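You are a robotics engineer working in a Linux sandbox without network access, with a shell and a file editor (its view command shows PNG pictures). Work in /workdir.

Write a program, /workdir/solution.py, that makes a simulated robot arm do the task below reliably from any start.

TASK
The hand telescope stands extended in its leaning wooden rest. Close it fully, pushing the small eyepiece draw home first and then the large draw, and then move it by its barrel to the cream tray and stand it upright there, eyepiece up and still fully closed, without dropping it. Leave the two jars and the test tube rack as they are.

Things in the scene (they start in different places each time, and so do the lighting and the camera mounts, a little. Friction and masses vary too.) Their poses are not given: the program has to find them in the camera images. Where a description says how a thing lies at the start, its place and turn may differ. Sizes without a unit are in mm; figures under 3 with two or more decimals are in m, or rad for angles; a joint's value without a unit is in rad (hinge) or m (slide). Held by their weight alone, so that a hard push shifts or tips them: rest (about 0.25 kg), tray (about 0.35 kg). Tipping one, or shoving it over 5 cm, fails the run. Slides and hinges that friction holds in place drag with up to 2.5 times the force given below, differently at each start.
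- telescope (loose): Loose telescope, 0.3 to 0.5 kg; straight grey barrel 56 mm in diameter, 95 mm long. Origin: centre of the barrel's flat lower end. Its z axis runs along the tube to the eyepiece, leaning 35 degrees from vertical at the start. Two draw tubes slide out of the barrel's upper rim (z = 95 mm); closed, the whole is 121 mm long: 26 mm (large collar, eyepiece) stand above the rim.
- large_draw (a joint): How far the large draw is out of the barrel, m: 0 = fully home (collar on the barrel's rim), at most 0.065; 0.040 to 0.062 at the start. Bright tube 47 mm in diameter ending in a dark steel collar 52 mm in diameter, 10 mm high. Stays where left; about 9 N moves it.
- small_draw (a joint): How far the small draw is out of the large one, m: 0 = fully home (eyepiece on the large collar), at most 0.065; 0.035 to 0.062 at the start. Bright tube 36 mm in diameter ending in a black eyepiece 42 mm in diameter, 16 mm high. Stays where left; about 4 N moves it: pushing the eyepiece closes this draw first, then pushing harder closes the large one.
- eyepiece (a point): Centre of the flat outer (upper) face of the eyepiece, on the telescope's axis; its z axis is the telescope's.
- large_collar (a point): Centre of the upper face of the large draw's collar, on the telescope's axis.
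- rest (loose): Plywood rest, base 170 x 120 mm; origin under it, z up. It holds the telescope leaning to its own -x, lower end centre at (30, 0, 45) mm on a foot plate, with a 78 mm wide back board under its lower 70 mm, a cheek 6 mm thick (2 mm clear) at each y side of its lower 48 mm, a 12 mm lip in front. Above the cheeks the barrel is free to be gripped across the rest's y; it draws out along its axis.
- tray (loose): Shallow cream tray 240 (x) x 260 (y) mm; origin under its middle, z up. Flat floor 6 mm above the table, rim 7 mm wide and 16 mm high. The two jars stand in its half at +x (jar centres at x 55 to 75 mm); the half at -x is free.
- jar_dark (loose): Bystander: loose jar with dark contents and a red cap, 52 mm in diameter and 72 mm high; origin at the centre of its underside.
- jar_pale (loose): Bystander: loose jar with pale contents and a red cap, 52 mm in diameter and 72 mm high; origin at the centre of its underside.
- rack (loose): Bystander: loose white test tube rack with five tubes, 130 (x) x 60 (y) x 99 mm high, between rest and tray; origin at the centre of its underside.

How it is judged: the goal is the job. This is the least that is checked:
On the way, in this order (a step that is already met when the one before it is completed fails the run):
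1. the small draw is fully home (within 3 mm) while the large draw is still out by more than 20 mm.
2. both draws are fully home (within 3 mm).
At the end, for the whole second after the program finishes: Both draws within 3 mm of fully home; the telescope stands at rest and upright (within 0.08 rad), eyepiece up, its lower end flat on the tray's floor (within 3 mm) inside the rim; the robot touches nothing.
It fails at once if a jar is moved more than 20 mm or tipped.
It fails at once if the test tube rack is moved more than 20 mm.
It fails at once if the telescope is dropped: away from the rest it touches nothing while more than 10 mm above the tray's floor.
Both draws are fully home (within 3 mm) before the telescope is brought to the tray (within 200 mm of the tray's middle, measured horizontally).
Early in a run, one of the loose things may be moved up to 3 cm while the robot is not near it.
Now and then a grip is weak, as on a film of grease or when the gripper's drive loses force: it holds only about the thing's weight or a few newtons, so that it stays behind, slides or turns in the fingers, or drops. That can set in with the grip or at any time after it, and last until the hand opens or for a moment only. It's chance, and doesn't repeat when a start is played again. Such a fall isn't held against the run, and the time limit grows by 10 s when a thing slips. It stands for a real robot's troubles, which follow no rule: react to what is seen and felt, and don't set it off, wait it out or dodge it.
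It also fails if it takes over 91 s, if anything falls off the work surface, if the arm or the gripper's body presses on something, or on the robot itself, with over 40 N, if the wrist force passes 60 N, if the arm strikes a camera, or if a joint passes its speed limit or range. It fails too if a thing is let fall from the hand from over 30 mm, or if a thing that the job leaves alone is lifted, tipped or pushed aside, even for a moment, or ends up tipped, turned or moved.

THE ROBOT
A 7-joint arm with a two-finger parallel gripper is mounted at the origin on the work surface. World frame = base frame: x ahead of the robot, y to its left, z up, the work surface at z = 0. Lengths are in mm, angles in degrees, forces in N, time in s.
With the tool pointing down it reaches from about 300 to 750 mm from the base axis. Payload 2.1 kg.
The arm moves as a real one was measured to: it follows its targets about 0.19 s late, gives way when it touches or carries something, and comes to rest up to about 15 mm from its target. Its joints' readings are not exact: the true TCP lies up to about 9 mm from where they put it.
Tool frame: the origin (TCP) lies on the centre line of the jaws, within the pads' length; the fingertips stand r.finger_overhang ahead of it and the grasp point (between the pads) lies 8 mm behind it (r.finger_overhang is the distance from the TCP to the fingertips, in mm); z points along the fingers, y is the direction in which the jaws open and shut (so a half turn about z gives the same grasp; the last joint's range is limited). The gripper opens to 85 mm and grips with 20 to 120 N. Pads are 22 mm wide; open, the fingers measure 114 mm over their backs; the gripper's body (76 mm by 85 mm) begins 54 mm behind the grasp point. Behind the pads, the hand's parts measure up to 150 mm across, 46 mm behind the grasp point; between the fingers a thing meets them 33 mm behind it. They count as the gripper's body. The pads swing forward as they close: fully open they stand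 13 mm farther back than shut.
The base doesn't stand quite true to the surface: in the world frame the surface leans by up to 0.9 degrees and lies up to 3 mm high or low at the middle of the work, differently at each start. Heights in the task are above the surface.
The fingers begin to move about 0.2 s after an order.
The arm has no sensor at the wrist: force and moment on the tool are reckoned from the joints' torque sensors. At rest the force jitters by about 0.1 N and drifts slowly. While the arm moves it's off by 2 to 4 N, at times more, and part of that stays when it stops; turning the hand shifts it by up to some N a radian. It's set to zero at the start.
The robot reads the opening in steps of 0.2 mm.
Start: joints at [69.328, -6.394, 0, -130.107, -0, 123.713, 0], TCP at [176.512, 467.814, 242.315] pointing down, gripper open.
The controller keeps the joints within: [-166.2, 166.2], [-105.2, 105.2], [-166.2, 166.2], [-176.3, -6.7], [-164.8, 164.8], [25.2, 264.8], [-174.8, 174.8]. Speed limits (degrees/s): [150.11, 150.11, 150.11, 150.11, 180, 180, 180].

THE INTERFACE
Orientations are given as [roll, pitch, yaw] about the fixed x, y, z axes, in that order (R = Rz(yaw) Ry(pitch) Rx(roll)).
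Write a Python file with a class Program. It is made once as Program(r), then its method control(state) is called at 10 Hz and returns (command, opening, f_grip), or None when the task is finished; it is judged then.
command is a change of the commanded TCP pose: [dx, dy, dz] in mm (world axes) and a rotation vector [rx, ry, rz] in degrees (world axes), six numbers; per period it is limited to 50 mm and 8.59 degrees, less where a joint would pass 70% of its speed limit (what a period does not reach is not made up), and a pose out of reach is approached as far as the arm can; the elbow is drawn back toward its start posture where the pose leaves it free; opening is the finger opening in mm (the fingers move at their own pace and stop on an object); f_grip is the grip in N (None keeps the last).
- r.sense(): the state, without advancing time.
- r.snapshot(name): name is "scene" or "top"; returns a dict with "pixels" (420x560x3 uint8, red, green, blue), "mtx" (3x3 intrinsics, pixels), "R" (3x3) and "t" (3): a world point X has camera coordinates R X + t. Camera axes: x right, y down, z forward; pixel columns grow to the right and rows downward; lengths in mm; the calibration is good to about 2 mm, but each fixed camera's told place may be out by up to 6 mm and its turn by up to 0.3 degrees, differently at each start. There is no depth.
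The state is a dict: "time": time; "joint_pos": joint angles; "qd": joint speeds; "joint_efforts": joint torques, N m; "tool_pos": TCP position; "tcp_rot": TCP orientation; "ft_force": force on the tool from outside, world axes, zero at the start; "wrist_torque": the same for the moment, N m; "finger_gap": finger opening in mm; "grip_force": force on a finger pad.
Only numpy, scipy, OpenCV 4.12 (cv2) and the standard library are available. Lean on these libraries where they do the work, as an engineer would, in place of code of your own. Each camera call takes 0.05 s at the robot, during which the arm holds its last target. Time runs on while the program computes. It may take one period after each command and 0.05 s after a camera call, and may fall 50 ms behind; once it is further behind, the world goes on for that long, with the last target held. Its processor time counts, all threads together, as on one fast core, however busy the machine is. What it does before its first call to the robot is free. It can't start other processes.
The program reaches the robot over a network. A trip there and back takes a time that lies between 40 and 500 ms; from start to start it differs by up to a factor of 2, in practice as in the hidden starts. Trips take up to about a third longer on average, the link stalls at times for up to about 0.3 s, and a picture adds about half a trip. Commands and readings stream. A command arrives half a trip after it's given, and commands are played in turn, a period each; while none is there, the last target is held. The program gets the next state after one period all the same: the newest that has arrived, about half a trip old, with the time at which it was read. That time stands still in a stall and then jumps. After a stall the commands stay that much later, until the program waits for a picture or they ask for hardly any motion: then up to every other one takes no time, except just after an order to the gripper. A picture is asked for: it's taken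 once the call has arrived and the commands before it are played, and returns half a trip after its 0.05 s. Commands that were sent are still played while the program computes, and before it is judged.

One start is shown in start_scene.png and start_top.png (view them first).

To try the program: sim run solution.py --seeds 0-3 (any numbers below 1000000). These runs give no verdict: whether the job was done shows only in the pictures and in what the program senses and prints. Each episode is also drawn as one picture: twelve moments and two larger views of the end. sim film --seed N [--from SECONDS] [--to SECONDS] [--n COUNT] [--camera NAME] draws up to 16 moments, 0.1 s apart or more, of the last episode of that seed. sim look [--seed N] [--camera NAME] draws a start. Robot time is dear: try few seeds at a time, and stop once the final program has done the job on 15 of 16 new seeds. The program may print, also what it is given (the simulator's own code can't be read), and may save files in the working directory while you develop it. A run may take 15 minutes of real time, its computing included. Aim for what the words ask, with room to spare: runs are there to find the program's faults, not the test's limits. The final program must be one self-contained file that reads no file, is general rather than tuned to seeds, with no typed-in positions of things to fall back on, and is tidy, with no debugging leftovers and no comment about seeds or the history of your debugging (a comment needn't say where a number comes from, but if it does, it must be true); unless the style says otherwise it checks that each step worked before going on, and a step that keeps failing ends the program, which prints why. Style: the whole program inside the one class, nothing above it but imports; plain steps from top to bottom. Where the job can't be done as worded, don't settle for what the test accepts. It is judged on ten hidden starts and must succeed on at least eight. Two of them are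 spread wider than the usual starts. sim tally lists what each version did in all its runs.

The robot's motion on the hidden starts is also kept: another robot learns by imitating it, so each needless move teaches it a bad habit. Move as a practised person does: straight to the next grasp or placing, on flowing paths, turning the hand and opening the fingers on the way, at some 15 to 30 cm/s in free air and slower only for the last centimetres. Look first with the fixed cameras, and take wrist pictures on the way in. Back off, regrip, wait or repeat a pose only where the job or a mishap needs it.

View /workdir/start_scene.png

View /workdir/start_top.png

```bash
cd /workdir; ls -la; sim --help; sim run --help; sim look --help; sim film --help; nproc; python3 -V
```

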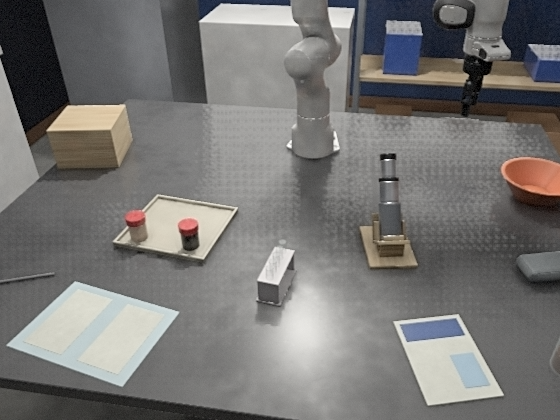

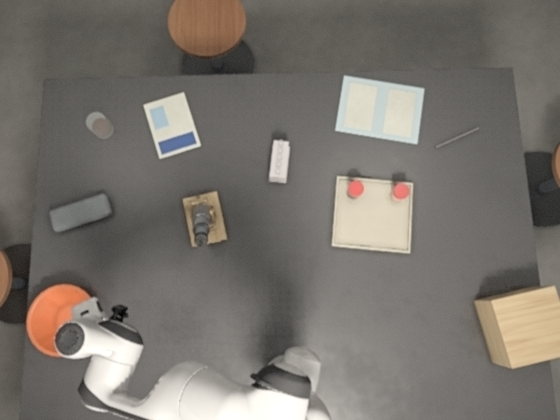

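```text
total 608
drwxr-xr-x  3 agent agent   4096 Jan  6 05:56 .
drwxr-xr-x 23 root  root    4096 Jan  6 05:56 ..
drwxr-xr-x  2 agent agent   4096 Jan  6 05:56 pics
-rw-r--r--  1 agent agent 329156 Jan  1  1970 start_scene.png
-rw-r--r--  1 agent agent 275177 Jan  1  1970 start_top.png
usage: sim [-h] {run,look,film,tally} ...

positional arguments:
  {run,look,film,tally}

options:
  -h, --help            show this help message and exit
usage: sim run [-h] [--seeds SEEDS] [--film] program

positional arguments:
  program

options:
  -h, --help     show this help message and exit
  --seeds SEEDS
  --film
usage: sim look [-h] [--seed SEED] [--camera CAMERA]

options:
  -h, --help       show this help message and exit
  --seed SEED
  --camera CAMERA
usage: sim film [-h] [--seed SEED] [--from START] [--to STOP] [--n N]
                [--camera CAMERA]

options:
  -h, --help       show this help message and exit
  --seed SEED
  --from START
  --to STOP
  --n N
  --camera CAMERA
4
Python 3.13.15
```

```bash
cd /workdir; mkdir -p data; cat > grab.py <<'E'
import numpy as np, pickle, os, time
class Program:
    def __init__(s,r):
        s.r=r
        print([a for a in dir(r) if not a.startswith('_')], r.finger_overhang)
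        st=r.sense()
        d={n:r.snapshot(n) for n in ('scene','top')}
        d['scene2']=r.snapshot('scene'); d['top2']=r.snapshot('top')
        d['state']=st
        print(st, r.sense()['time'])
        for n in ('scene','top'): print(d[n]['mtx'],d[n]['R'],d[n]['t'], -d[n]['R'].T@d[n]['t'])
        fn='data/g_%d.pkl'%int(time.time()*1000); print(fn)
        pickle.dump(d,open(fn,'wb'))
    def control(s,st): return None
E
time sim run grab.py --seeds 0-3; ls data pics
```

```text
seed 0: ran (2.61 s)
  peaks (forces smoothed over 0.04 s; joint_speed as a share of its limit): {'wrist_N': 0.04, 'joint_speed': 0.0}
  printed:
    ['PlanningError', 'finger_overhang', 'sense', 'snapshot'] 11.0
    {'time': 0.0, 'joint_pos': array([ 6.93276403e+01, -6.28294731e+00,  4.96121591e-04, -1.30131339e+02,
           -9.84340626e-06,  1.23721904e+02,  4.76288958e-04]), 'qd': array([-0.20114121, -0.0836148 , -0.1780577 ,  0.0056902 ,  0.09995929,
            0.27083197,  0.03176736]), 'joint_efforts': array([ -0.13959894, -27.1553867 ,  -0.20429024,  23.07509377,
             0.65738467,   2.44650226,   0.08028459]), 'tool_pos': array([176.40079414, 467.52496638, 241.16751579]), 'tcp_rot': array([1.79999936e+02, 1.26487072e-01, 6.93276625e+01]), 'ft_force': array([0., 0., 0.]), 'wrist_torque': array([-0.00224233, -0.00145042, -0.00337282]), 'grip_force': 0.0, 'finger_gap': 85.491} 1.2167
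    [[502.33842595   0.         293.13368463]
     [  0.         502.33842595 207.75824367]
     [  0.           0.           1.        ]] [[-0.17618551  0.98423528  0.01547823]
     [ 0.56333795  0.11371144 -0.81836426]
     [-0.80722303 -0.13546445 -0.5744914 ]] [  69.75897044 -197.38608154 1790.42351947] [1568.75668804  196.32455611  865.96944554]
    [[496.74666442   0.         272.60693953]
     [  0.         496.74666442 198.15615125]
     [  0.           0.           1.        ]] [[-0.02088368 -0.99972642 -0.01053361]
     [-0.97829774  0.02260622 -0.20596721]
     [ 0.20614898  0.00600366 -0.9785022 ]] [  25.31231594  599.88584929 1579.67133719] [ 261.74794549    2.26043424 1669.53531934]
    data/g_1799215044781.pkl
seed 1: ran (3.25 s)
  peaks (forces smoothed over 0.04 s; joint_speed as a share of its limit): {'wrist_N': 0.03, 'joint_speed': 0.0}
  printed:
    ['PlanningError', 'finger_overhang', 'sense', 'snapshot'] 11.0
    {'time': 0.0, 'joint_pos': array([ 6.93279469e+01, -6.28027981e+00,  5.99321589e-05, -1.30130810e+02,
            8.51494389e-05,  1.23722814e+02, -1.27549375e-04]), 'qd': array([-0.1748019 , -0.00625087,  0.21603048,  0.16294655,  0.12617412,
            0.1462588 ,  0.10160622]), 'joint_efforts': array([ -0.36065109, -26.77064013,  -0.43234515,  23.2504653 ,
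             0.70744186,   2.49409283,   0.07899405]), 'tool_pos': array([176.40283987, 467.5282908 , 241.14981239]), 'tcp_rot': array([-1.79999936e+02,  1.27716451e-01,  6.93280867e+01]), 'ft_force': array([0., 0., 0.]), 'wrist_torque': array([ 0.00332833, -0.00761508,  0.002253  ]), 'grip_force': 0.0, 'finger_gap': 85.491} 1.8167
    [[502.33842595   0.         293.13368463]
     [  0.         502.33842595 207.75824367]
     [  0.           0.           1.        ]] [[-0.14813852  0.98892408  0.00917329]
     [ 0.54091744  0.08878642 -0.83637629]
     [-0.82792711 -0.11893755 -0.54807897]] [  46.05462224 -193.38558644 1775.56321078] [1581.465017    182.80663132  810.98327005]
    [[496.74666442   0.         272.60693953]
     [  0.         496.74666442 198.15615125]
     [  0.           0.           1.        ]] [[-0.03522109 -0.9993457  -0.00822504]
     [-0.97920144  0.03615428 -0.1996432 ]
     [ 0.19980994  0.00102232 -0.97983414]] [  51.38474923  596.03453655 1604.73548666] [ 264.80559779   28.16138022 1691.7914988 ]
    data/g_1799215045970.pkl
seed 2: ran (3.05 s)
  peaks (forces smoothed over 0.04 s; joint_speed as a share of its limit): {'wrist_N': 0.03, 'joint_speed': 0.0}
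  printed:
    ['PlanningError', 'finger_overhang', 'sense', 'snapshot'] 11.0
    {'time': 0.0, 'joint_pos': array([ 6.93283458e+01, -6.28321072e+00,  2.53129748e-04, -1.30131563e+02,
           -2.49447424e-04,  1.23722863e+02,  8.42713042e-05]), 'qd': array([ 0.12528474,  0.08159303,  0.12419722, -0.1616896 ,  0.10102328,
            0.0439478 ,  0.01843344]), 'joint_efforts': array([-8.49114450e-02, -2.72262911e+01, -1.96272618e-01,  2.30480774e+01,
            6.71292089e-01,  2.44382246e+00,  2.29913174e-02]), 'tool_pos': array([176.3988211 , 467.52924422, 241.16950294]), 'tcp_rot': array([1.79999765e+02, 1.25489716e-01, 6.93286515e+01]), 'ft_force': array([0., 0., 0.]), 'wrist_torque': array([ 0.00083823,  0.0043731 , -0.00238175]), 'grip_force': 0.0, 'finger_gap': 85.491} 1.625
    [[502.33842595   0.         293.13368463]
     [  0.         502.33842595 207.75824367]
     [  0.           0.           1.        ]] [[-0.17738097  0.98409845 -0.00928633]
     [ 0.56342233  0.09380966 -0.82082582]
     [-0.80690227 -0.150831   -0.57110309]] [  91.496056   -213.00513376 1796.18629324] [1585.58829733  200.86139093  851.8170979 ]
    [[496.74666442   0.         272.60693953]
     [  0.         496.74666442 198.15615125]
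     [  0.           0.           1.        ]] [[-0.07492719 -0.99715623 -0.00808566]
     [-0.97431608  0.07493286 -0.21235172]
     [ 0.21235372 -0.00803293 -0.97715985]] [  58.50674271  601.65896935 1600.25529252] [ 250.76959266   26.11107688 1691.94160024]
    data/g_1799215045270.pkl
seed 3: ran (2.54 s)
  peaks (forces smoothed over 0.04 s; joint_speed as a share of its limit): {'wrist_N': 0.05, 'joint_speed': 0.0}
  printed:
    ['PlanningError', 'finger_overhang', 'sense', 'snapshot'] 11.0
    {'time': 0.0, 'joint_pos': array([ 6.93280637e+01, -6.28291620e+00, -5.89216583e-05, -1.30131388e+02,
            4.98357408e-04,  1.23722473e+02,  1.70275463e-04]), 'qd': array([ 0.01378906,  0.12368103, -0.0412977 , -0.08731948,  0.01679505,
           -0.14876176, -0.02105204]), 'joint_efforts': array([  0.33062258, -27.16705992,   0.22969827,  23.01138118,
             0.67523301,   2.4768688 ,   0.0901789 ]), 'tool_pos': array([176.40109731, 467.52727724, 241.16772111]), 'tcp_rot': array([-1.79999580e+02,  1.25998579e-01,  6.93275582e+01]), 'ft_force': array([0., 0., 0.]), 'wrist_torque': array([-0.00221515, -0.00307946, -0.00470903]), 'grip_force': 0.0, 'finger_gap': 85.491} 1.15
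    [[502.33842595   0.         293.13368463]
     [  0.         502.33842595 207.75824367]
     [  0.           0.           1.        ]] [[-0.17153958  0.98516423 -0.00506024]
     [ 0.57452209  0.09586222 -0.81285596]
     [-0.80031153 -0.14234418 -0.58244278]] [  86.67826541 -221.64531176 1789.44019534] [1574.31850027  190.57148819  862.51941787]
    [[496.74666442   0.         272.60693953]
     [  0.         496.74666442 198.15615125]
     [  0.           0.           1.        ]] [[ 0.02308913 -0.99971301 -0.00638731]
     [-0.97923385 -0.02132804 -0.20160897]
     [ 0.20141488  0.01090965 -0.97944526]] [  24.78459254  578.59391784 1603.23933441] [ 243.09023546   19.62697929 1687.09320439]
    data/g_1799215044769.pkl
4 run
data:
g_1799215044769.pkl
g_1799215044781.pkl
g_1799215045270.pkl
g_1799215045970.pkl

pics:

real	0m10.231s
user	0m0.057s
sys	0m0.016s
```

```bash
cd /workdir; sim look --seed 5; sim look --seed 6 --camera top; ls -la . pics; cat > v.py <<'E'
import pickle,glob,cv2,numpy as np
rows=[]
for f in sorted(glob.glob('data/g_*.pkl')):
    d=pickle.load(open(f,'rb'))
    rows.append(np.hstack([d['scene']['pixels'],d['top']['pixels']]))
    print(np.std(d['top']['pixels'].astype(float)-d['top2']['pixels']))
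cv2.imwrite('all.png',np.vstack(rows)[:,:,::-1])
E
python3 v.py
```

View /workdir/all.png

```text
picture: /workdir/pics/look_1.png
picture: /workdir/pics/look_2.png
.:
total 616
drwxr-xr-x  4 agent agent   4096 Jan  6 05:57 .
drwxr-xr-x 23 root  root    4096 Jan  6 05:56 ..
drwxr-xr-x  2 agent agent   4096 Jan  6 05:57 data
-rw-r--r--  1 agent agent    599 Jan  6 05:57 grab.py
drwxr-xr-x  2 agent agent   4096 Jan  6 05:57 pics
-rw-r--r--  1 agent agent 329156 Jan  1  1970 start_scene.png
-rw-r--r--  1 agent agent 275177 Jan  1  1970 start_top.png

pics:
total 596
drwxr-xr-x 2 agent agent   4096 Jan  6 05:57 .
drwxr-xr-x 4 agent agent   4096 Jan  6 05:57 ..
-rw-r--r-- 1 agent agent 322343 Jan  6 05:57 look_1.png
-rw-r--r-- 1 agent agent 275680 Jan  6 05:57 look_2.png
2.1624912149169333
2.0770117415948257
2.045328240936944
2.1835653794745666
```

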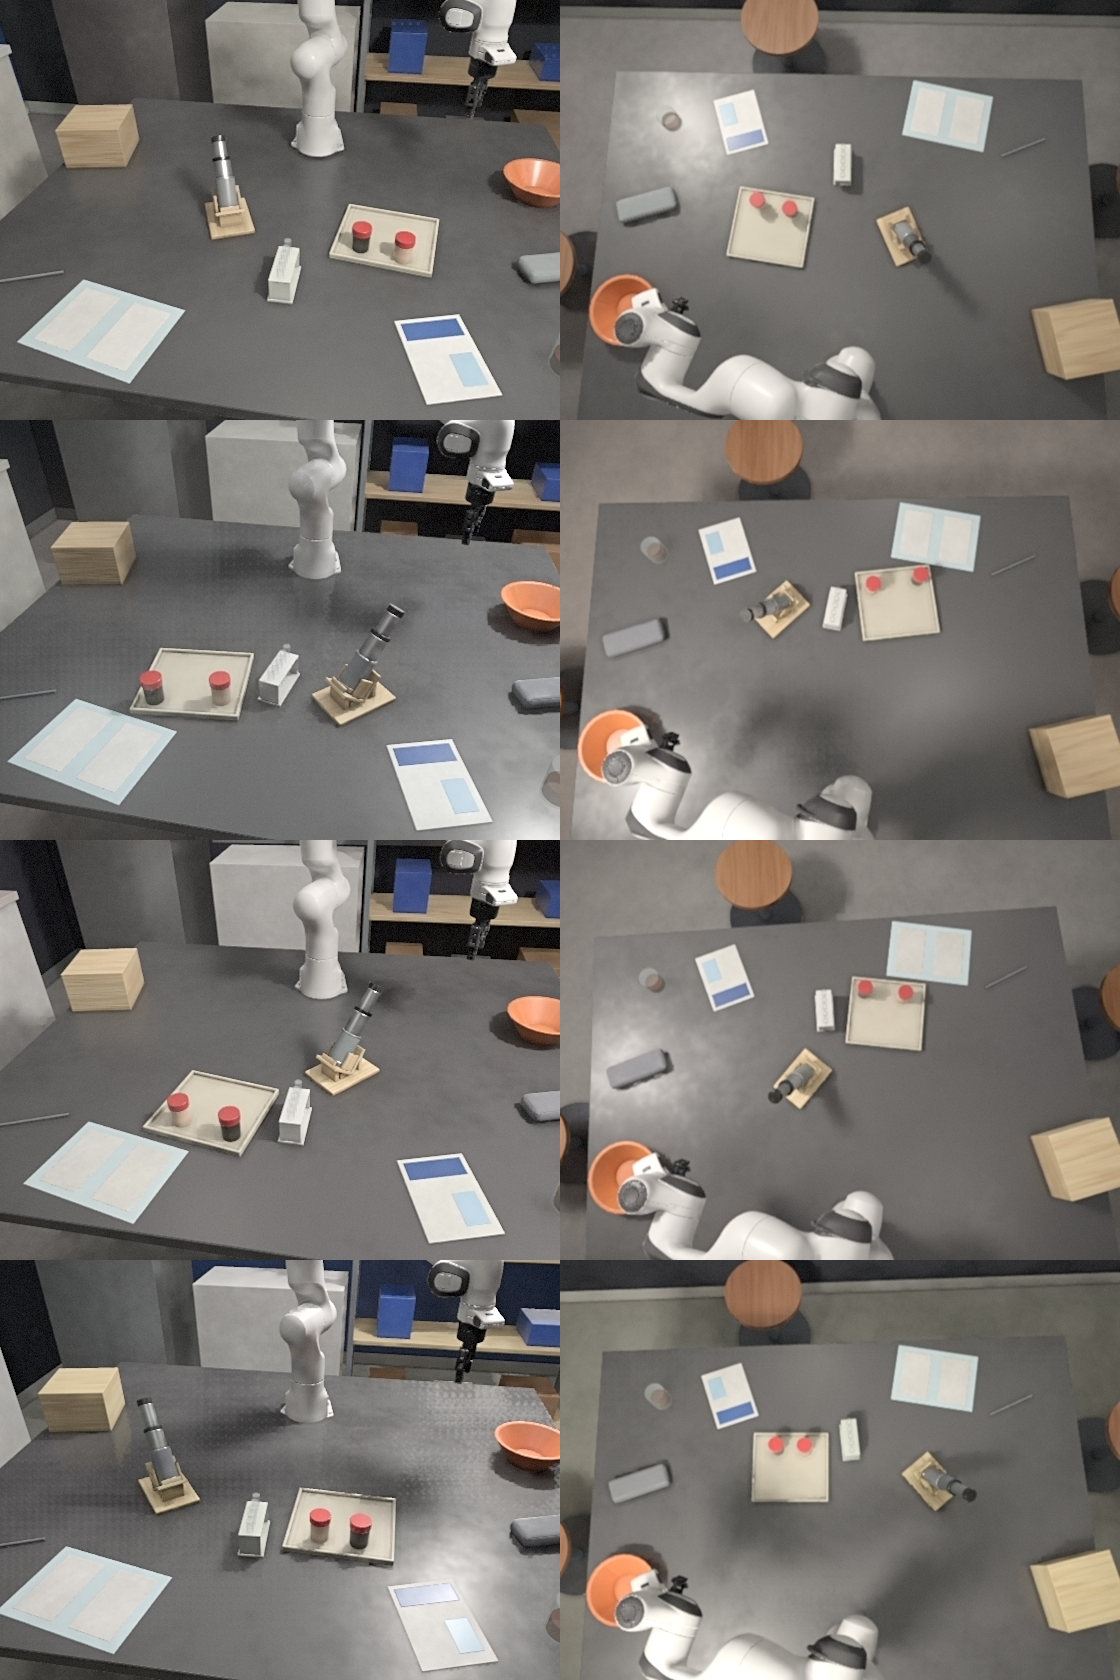

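```bash
cd /workdir; cat > grab.py <<'E'
import numpy as np, pickle, os, time
class Program:
    def __init__(s,r):
        st=r.sense()
        d={n:r.snapshot(n) for n in ('scene','top')}
        d['state']=st
        fn='data/g_%d.pkl'%int(time.time()*1e6); print(fn)
        pickle.dump(d,open(fn,'wb'))
    def control(s,st): return None
E
mv data/g_1799215044781.pkl data/s0.pkl; mv data/g_1799215045970.pkl data/s1.pkl; mv data/g_1799215045270.pkl data/s2.pkl; mv data/g_1799215044769.pkl data/s3.pkl
sim run grab.py --seeds 4-23 > log.txt; awk '/^seed/{s=$2; sub(":","",s)} /data\/g_/{print "mv "$1" data/s"s".pkl"}' log.txt | sh; grep ^seed log.txt; ls data
cat > v.py <<'E'
import pickle,glob,cv2,numpy as np
ims=[pickle.load(open(f'data/s{i}.pkl','rb'))['top']['pixels'][40:340,60:500] for i in range(4,24)]
cv2.imwrite('all.png',np.vstack([np.hstack(ims[i*4:i*4+4]) for i in range(5)])[:,:,::-1])
ims=[pickle.load(open(f'data/s{i}.pkl','rb'))['scene']['pixels'][70:370,60:500] for i in range(4,24)]
cv2.imwrite('all2.png',np.vstack([np.hstack(ims[i*4:i*4+4]) for i in range(5)])[:,:,::-1])
E
python3 v.py
```

View /workdir/all.png

View /workdir/all2.png

```text
seed 4: ran (2.19 s)
seed 5: ran (2.32 s)
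seed 6: ran (1.92 s)
seed 7: ran (1.97 s)
seed 8: ran (1.99 s)
seed 9: ran (2.14 s)
seed 10: ran (2.18 s)
seed 11: ran (1.87 s)
seed 12: ran (2.06 s)
seed 13: ran (2.24 s)
seed 14: ran (2.07 s)
seed 15: ran (2.12 s)
seed 16: ran (2.03 s)
seed 17: ran (2.19 s)
seed 18: ran (2.14 s)
seed 19: ran (2.22 s)
seed 20: ran (2.11 s)
seed 21: ran (1.85 s)
seed 22: ran (2.13 s)
seed 23: ran (2.11 s)
s0.pkl
s1.pkl
s10.pkl
s11.pkl
s12.pkl
s13.pkl
s14.pkl
s15.pkl
s16.pkl
s17.pkl
s18.pkl
s19.pkl
s2.pkl
s20.pkl
s21.pkl
s22.pkl
s23.pkl
s3.pkl
s4.pkl
s5.pkl
s6.pkl
s7.pkl
s8.pkl
s9.pkl
```

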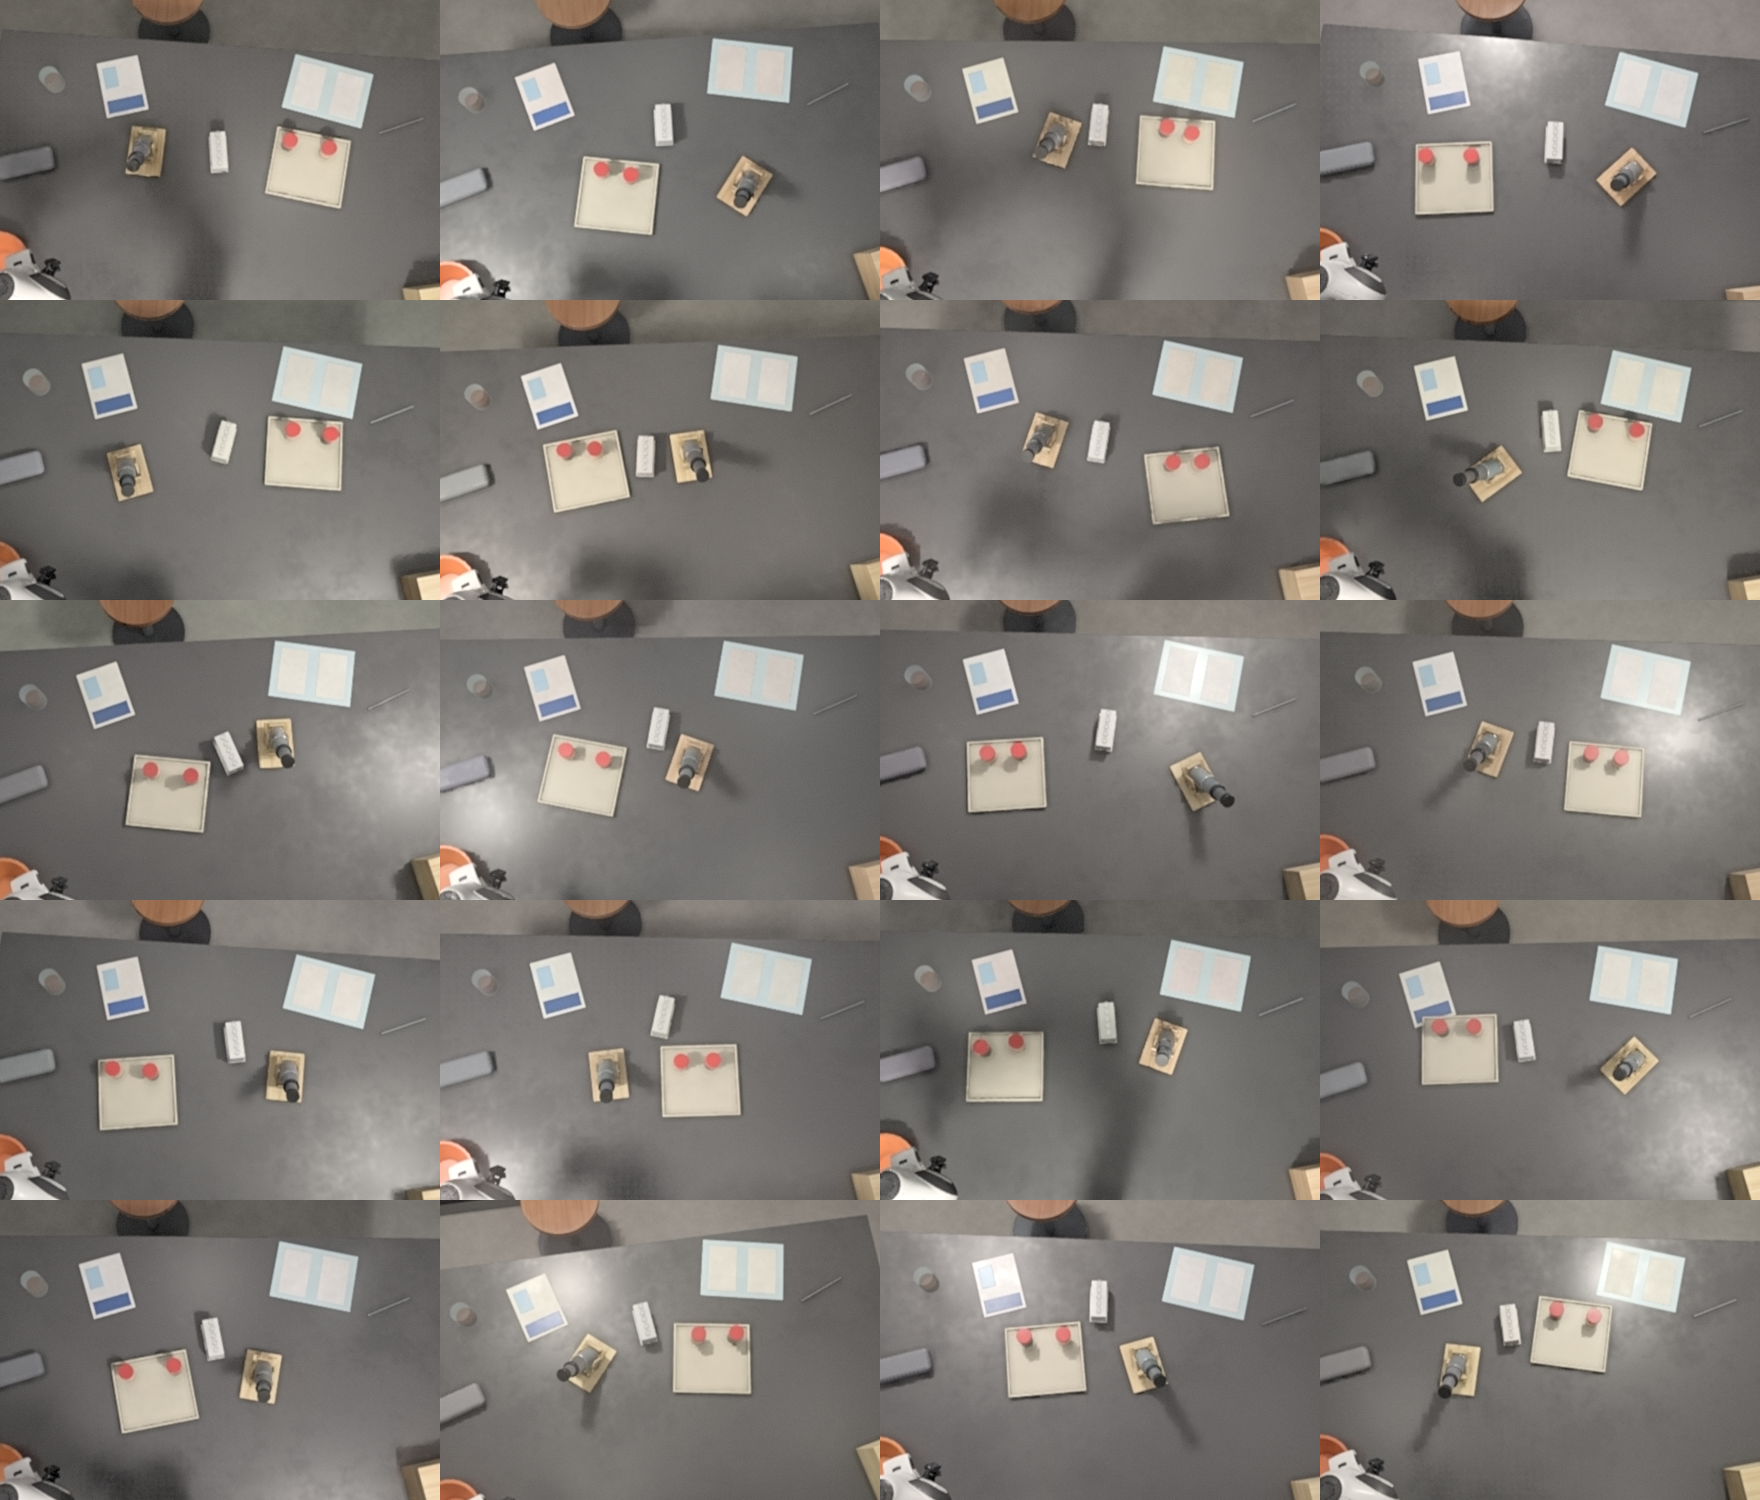

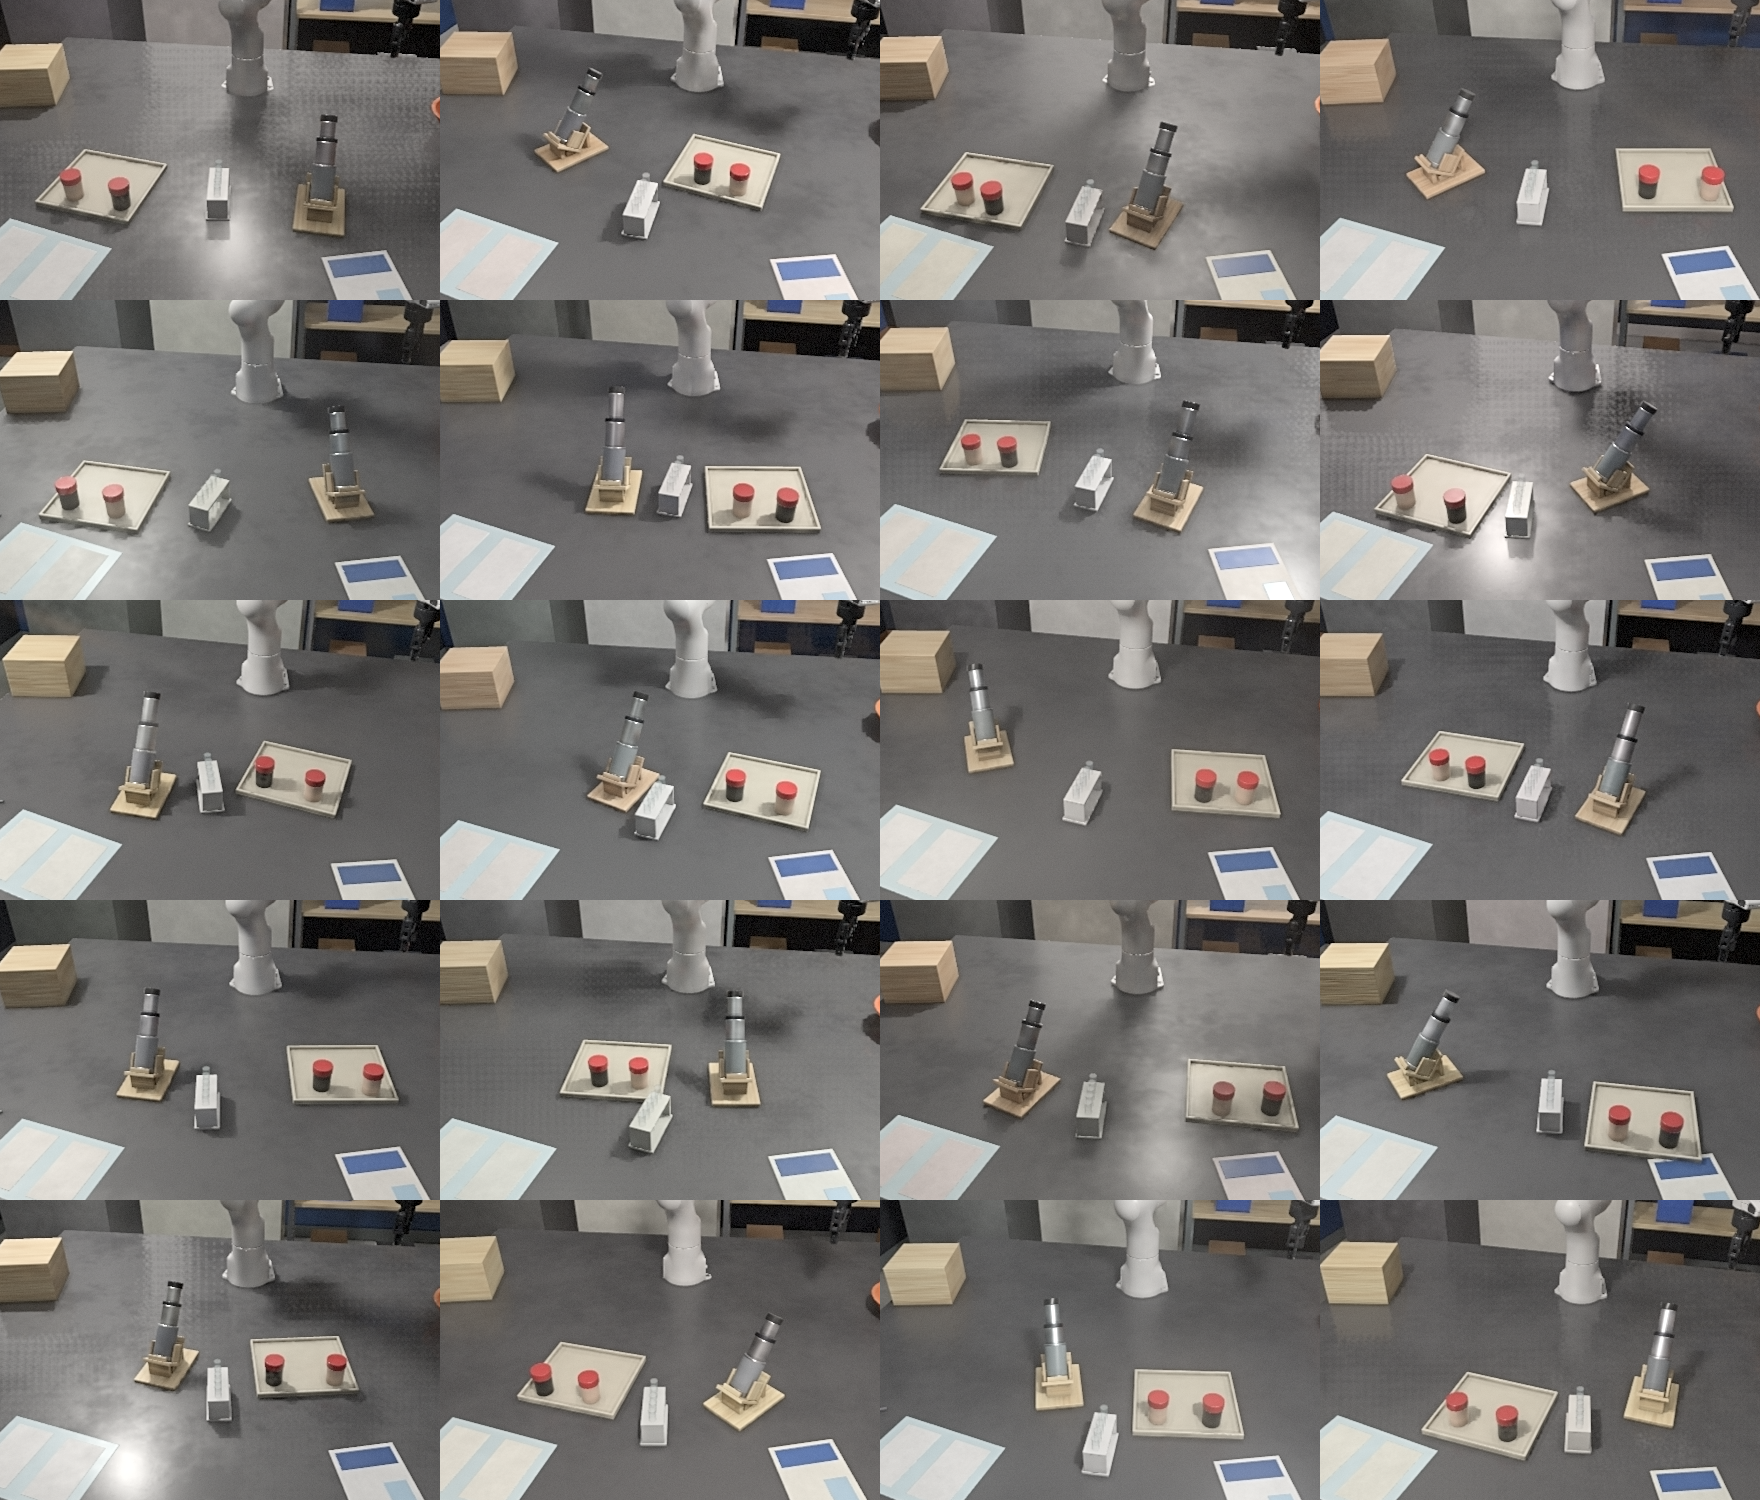

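```bash
cd /workdir; cat > v.py <<'E'
import pickle,glob,cv2,numpy as np
def crop(i,n,x,y,w=70,k=4):
    im=pickle.load(open(f'data/s{i}.pkl','rb'))[n]['pixels']
    im=cv2.copyMakeBorder(im,100,100,100,100,0)
    return cv2.resize(im[y+100-w:y+100+w,x+100-w:x+100+w],None,fx=k,fy=k,interpolation=cv2.INTER_CUBIC)
a=[crop(2,'scene',350,195),crop(3,'scene',360,245),crop(6,'scene',335,255)]
b=[crop(2,'top',240,240),crop(3,'top',215,185),crop(2,'scene',480,60)]
cv2.imwrite('all.png',np.vstack([np.hstack(a),np.hstack(b)])[:,:,::-1])
E
python3 v.py
```

View /workdir/all.png

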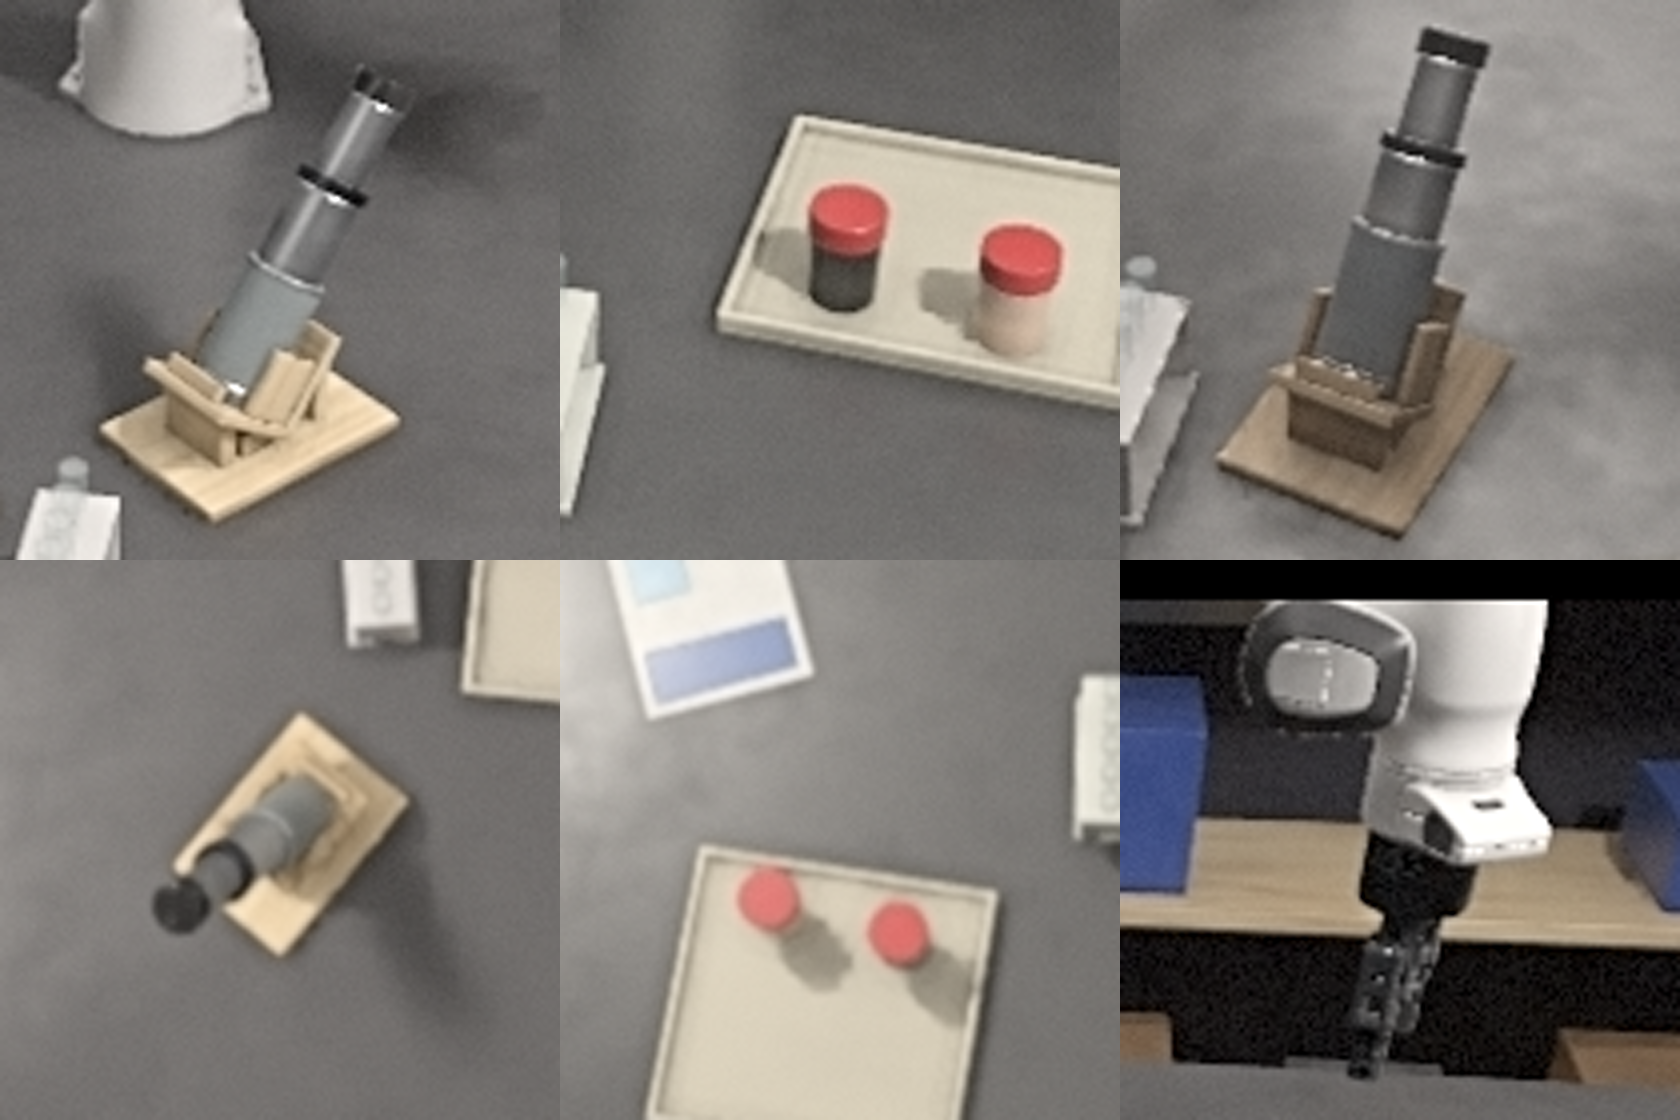

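```bash
cd /workdir; cat > v.py <<'E'
import pickle,glob,cv2,numpy as np
def feat(p):
    p=cv2.GaussianBlur(p.astype(np.float32),(0,0),0.7)
    s=p.sum(2)+30
    y=(p[...,0]-p[...,2])/s; r=(p[...,0]-p[...,1])/s
    y-=np.median(y[100:320,100:460]); r-=np.median(r[100:320,100:460])
    return np.clip(np.dstack([y*0,y*1200,r*1200]),0,255).astype(np.uint8),y,r
for n,o,sl in (('top','all.png',np.s_[40:340,60:500]),('scene','all2.png',np.s_[70:370,60:500])):
    ims=[feat(pickle.load(open(f'data/s{i}.pkl','rb'))[n]['pixels'])[0][sl] for i in range(4,24)]
    cv2.imwrite(o,np.vstack([np.hstack(ims[i*4:i*4+4]) for i in range(5)]))
E
python3 v.py
```

View /workdir/all.png

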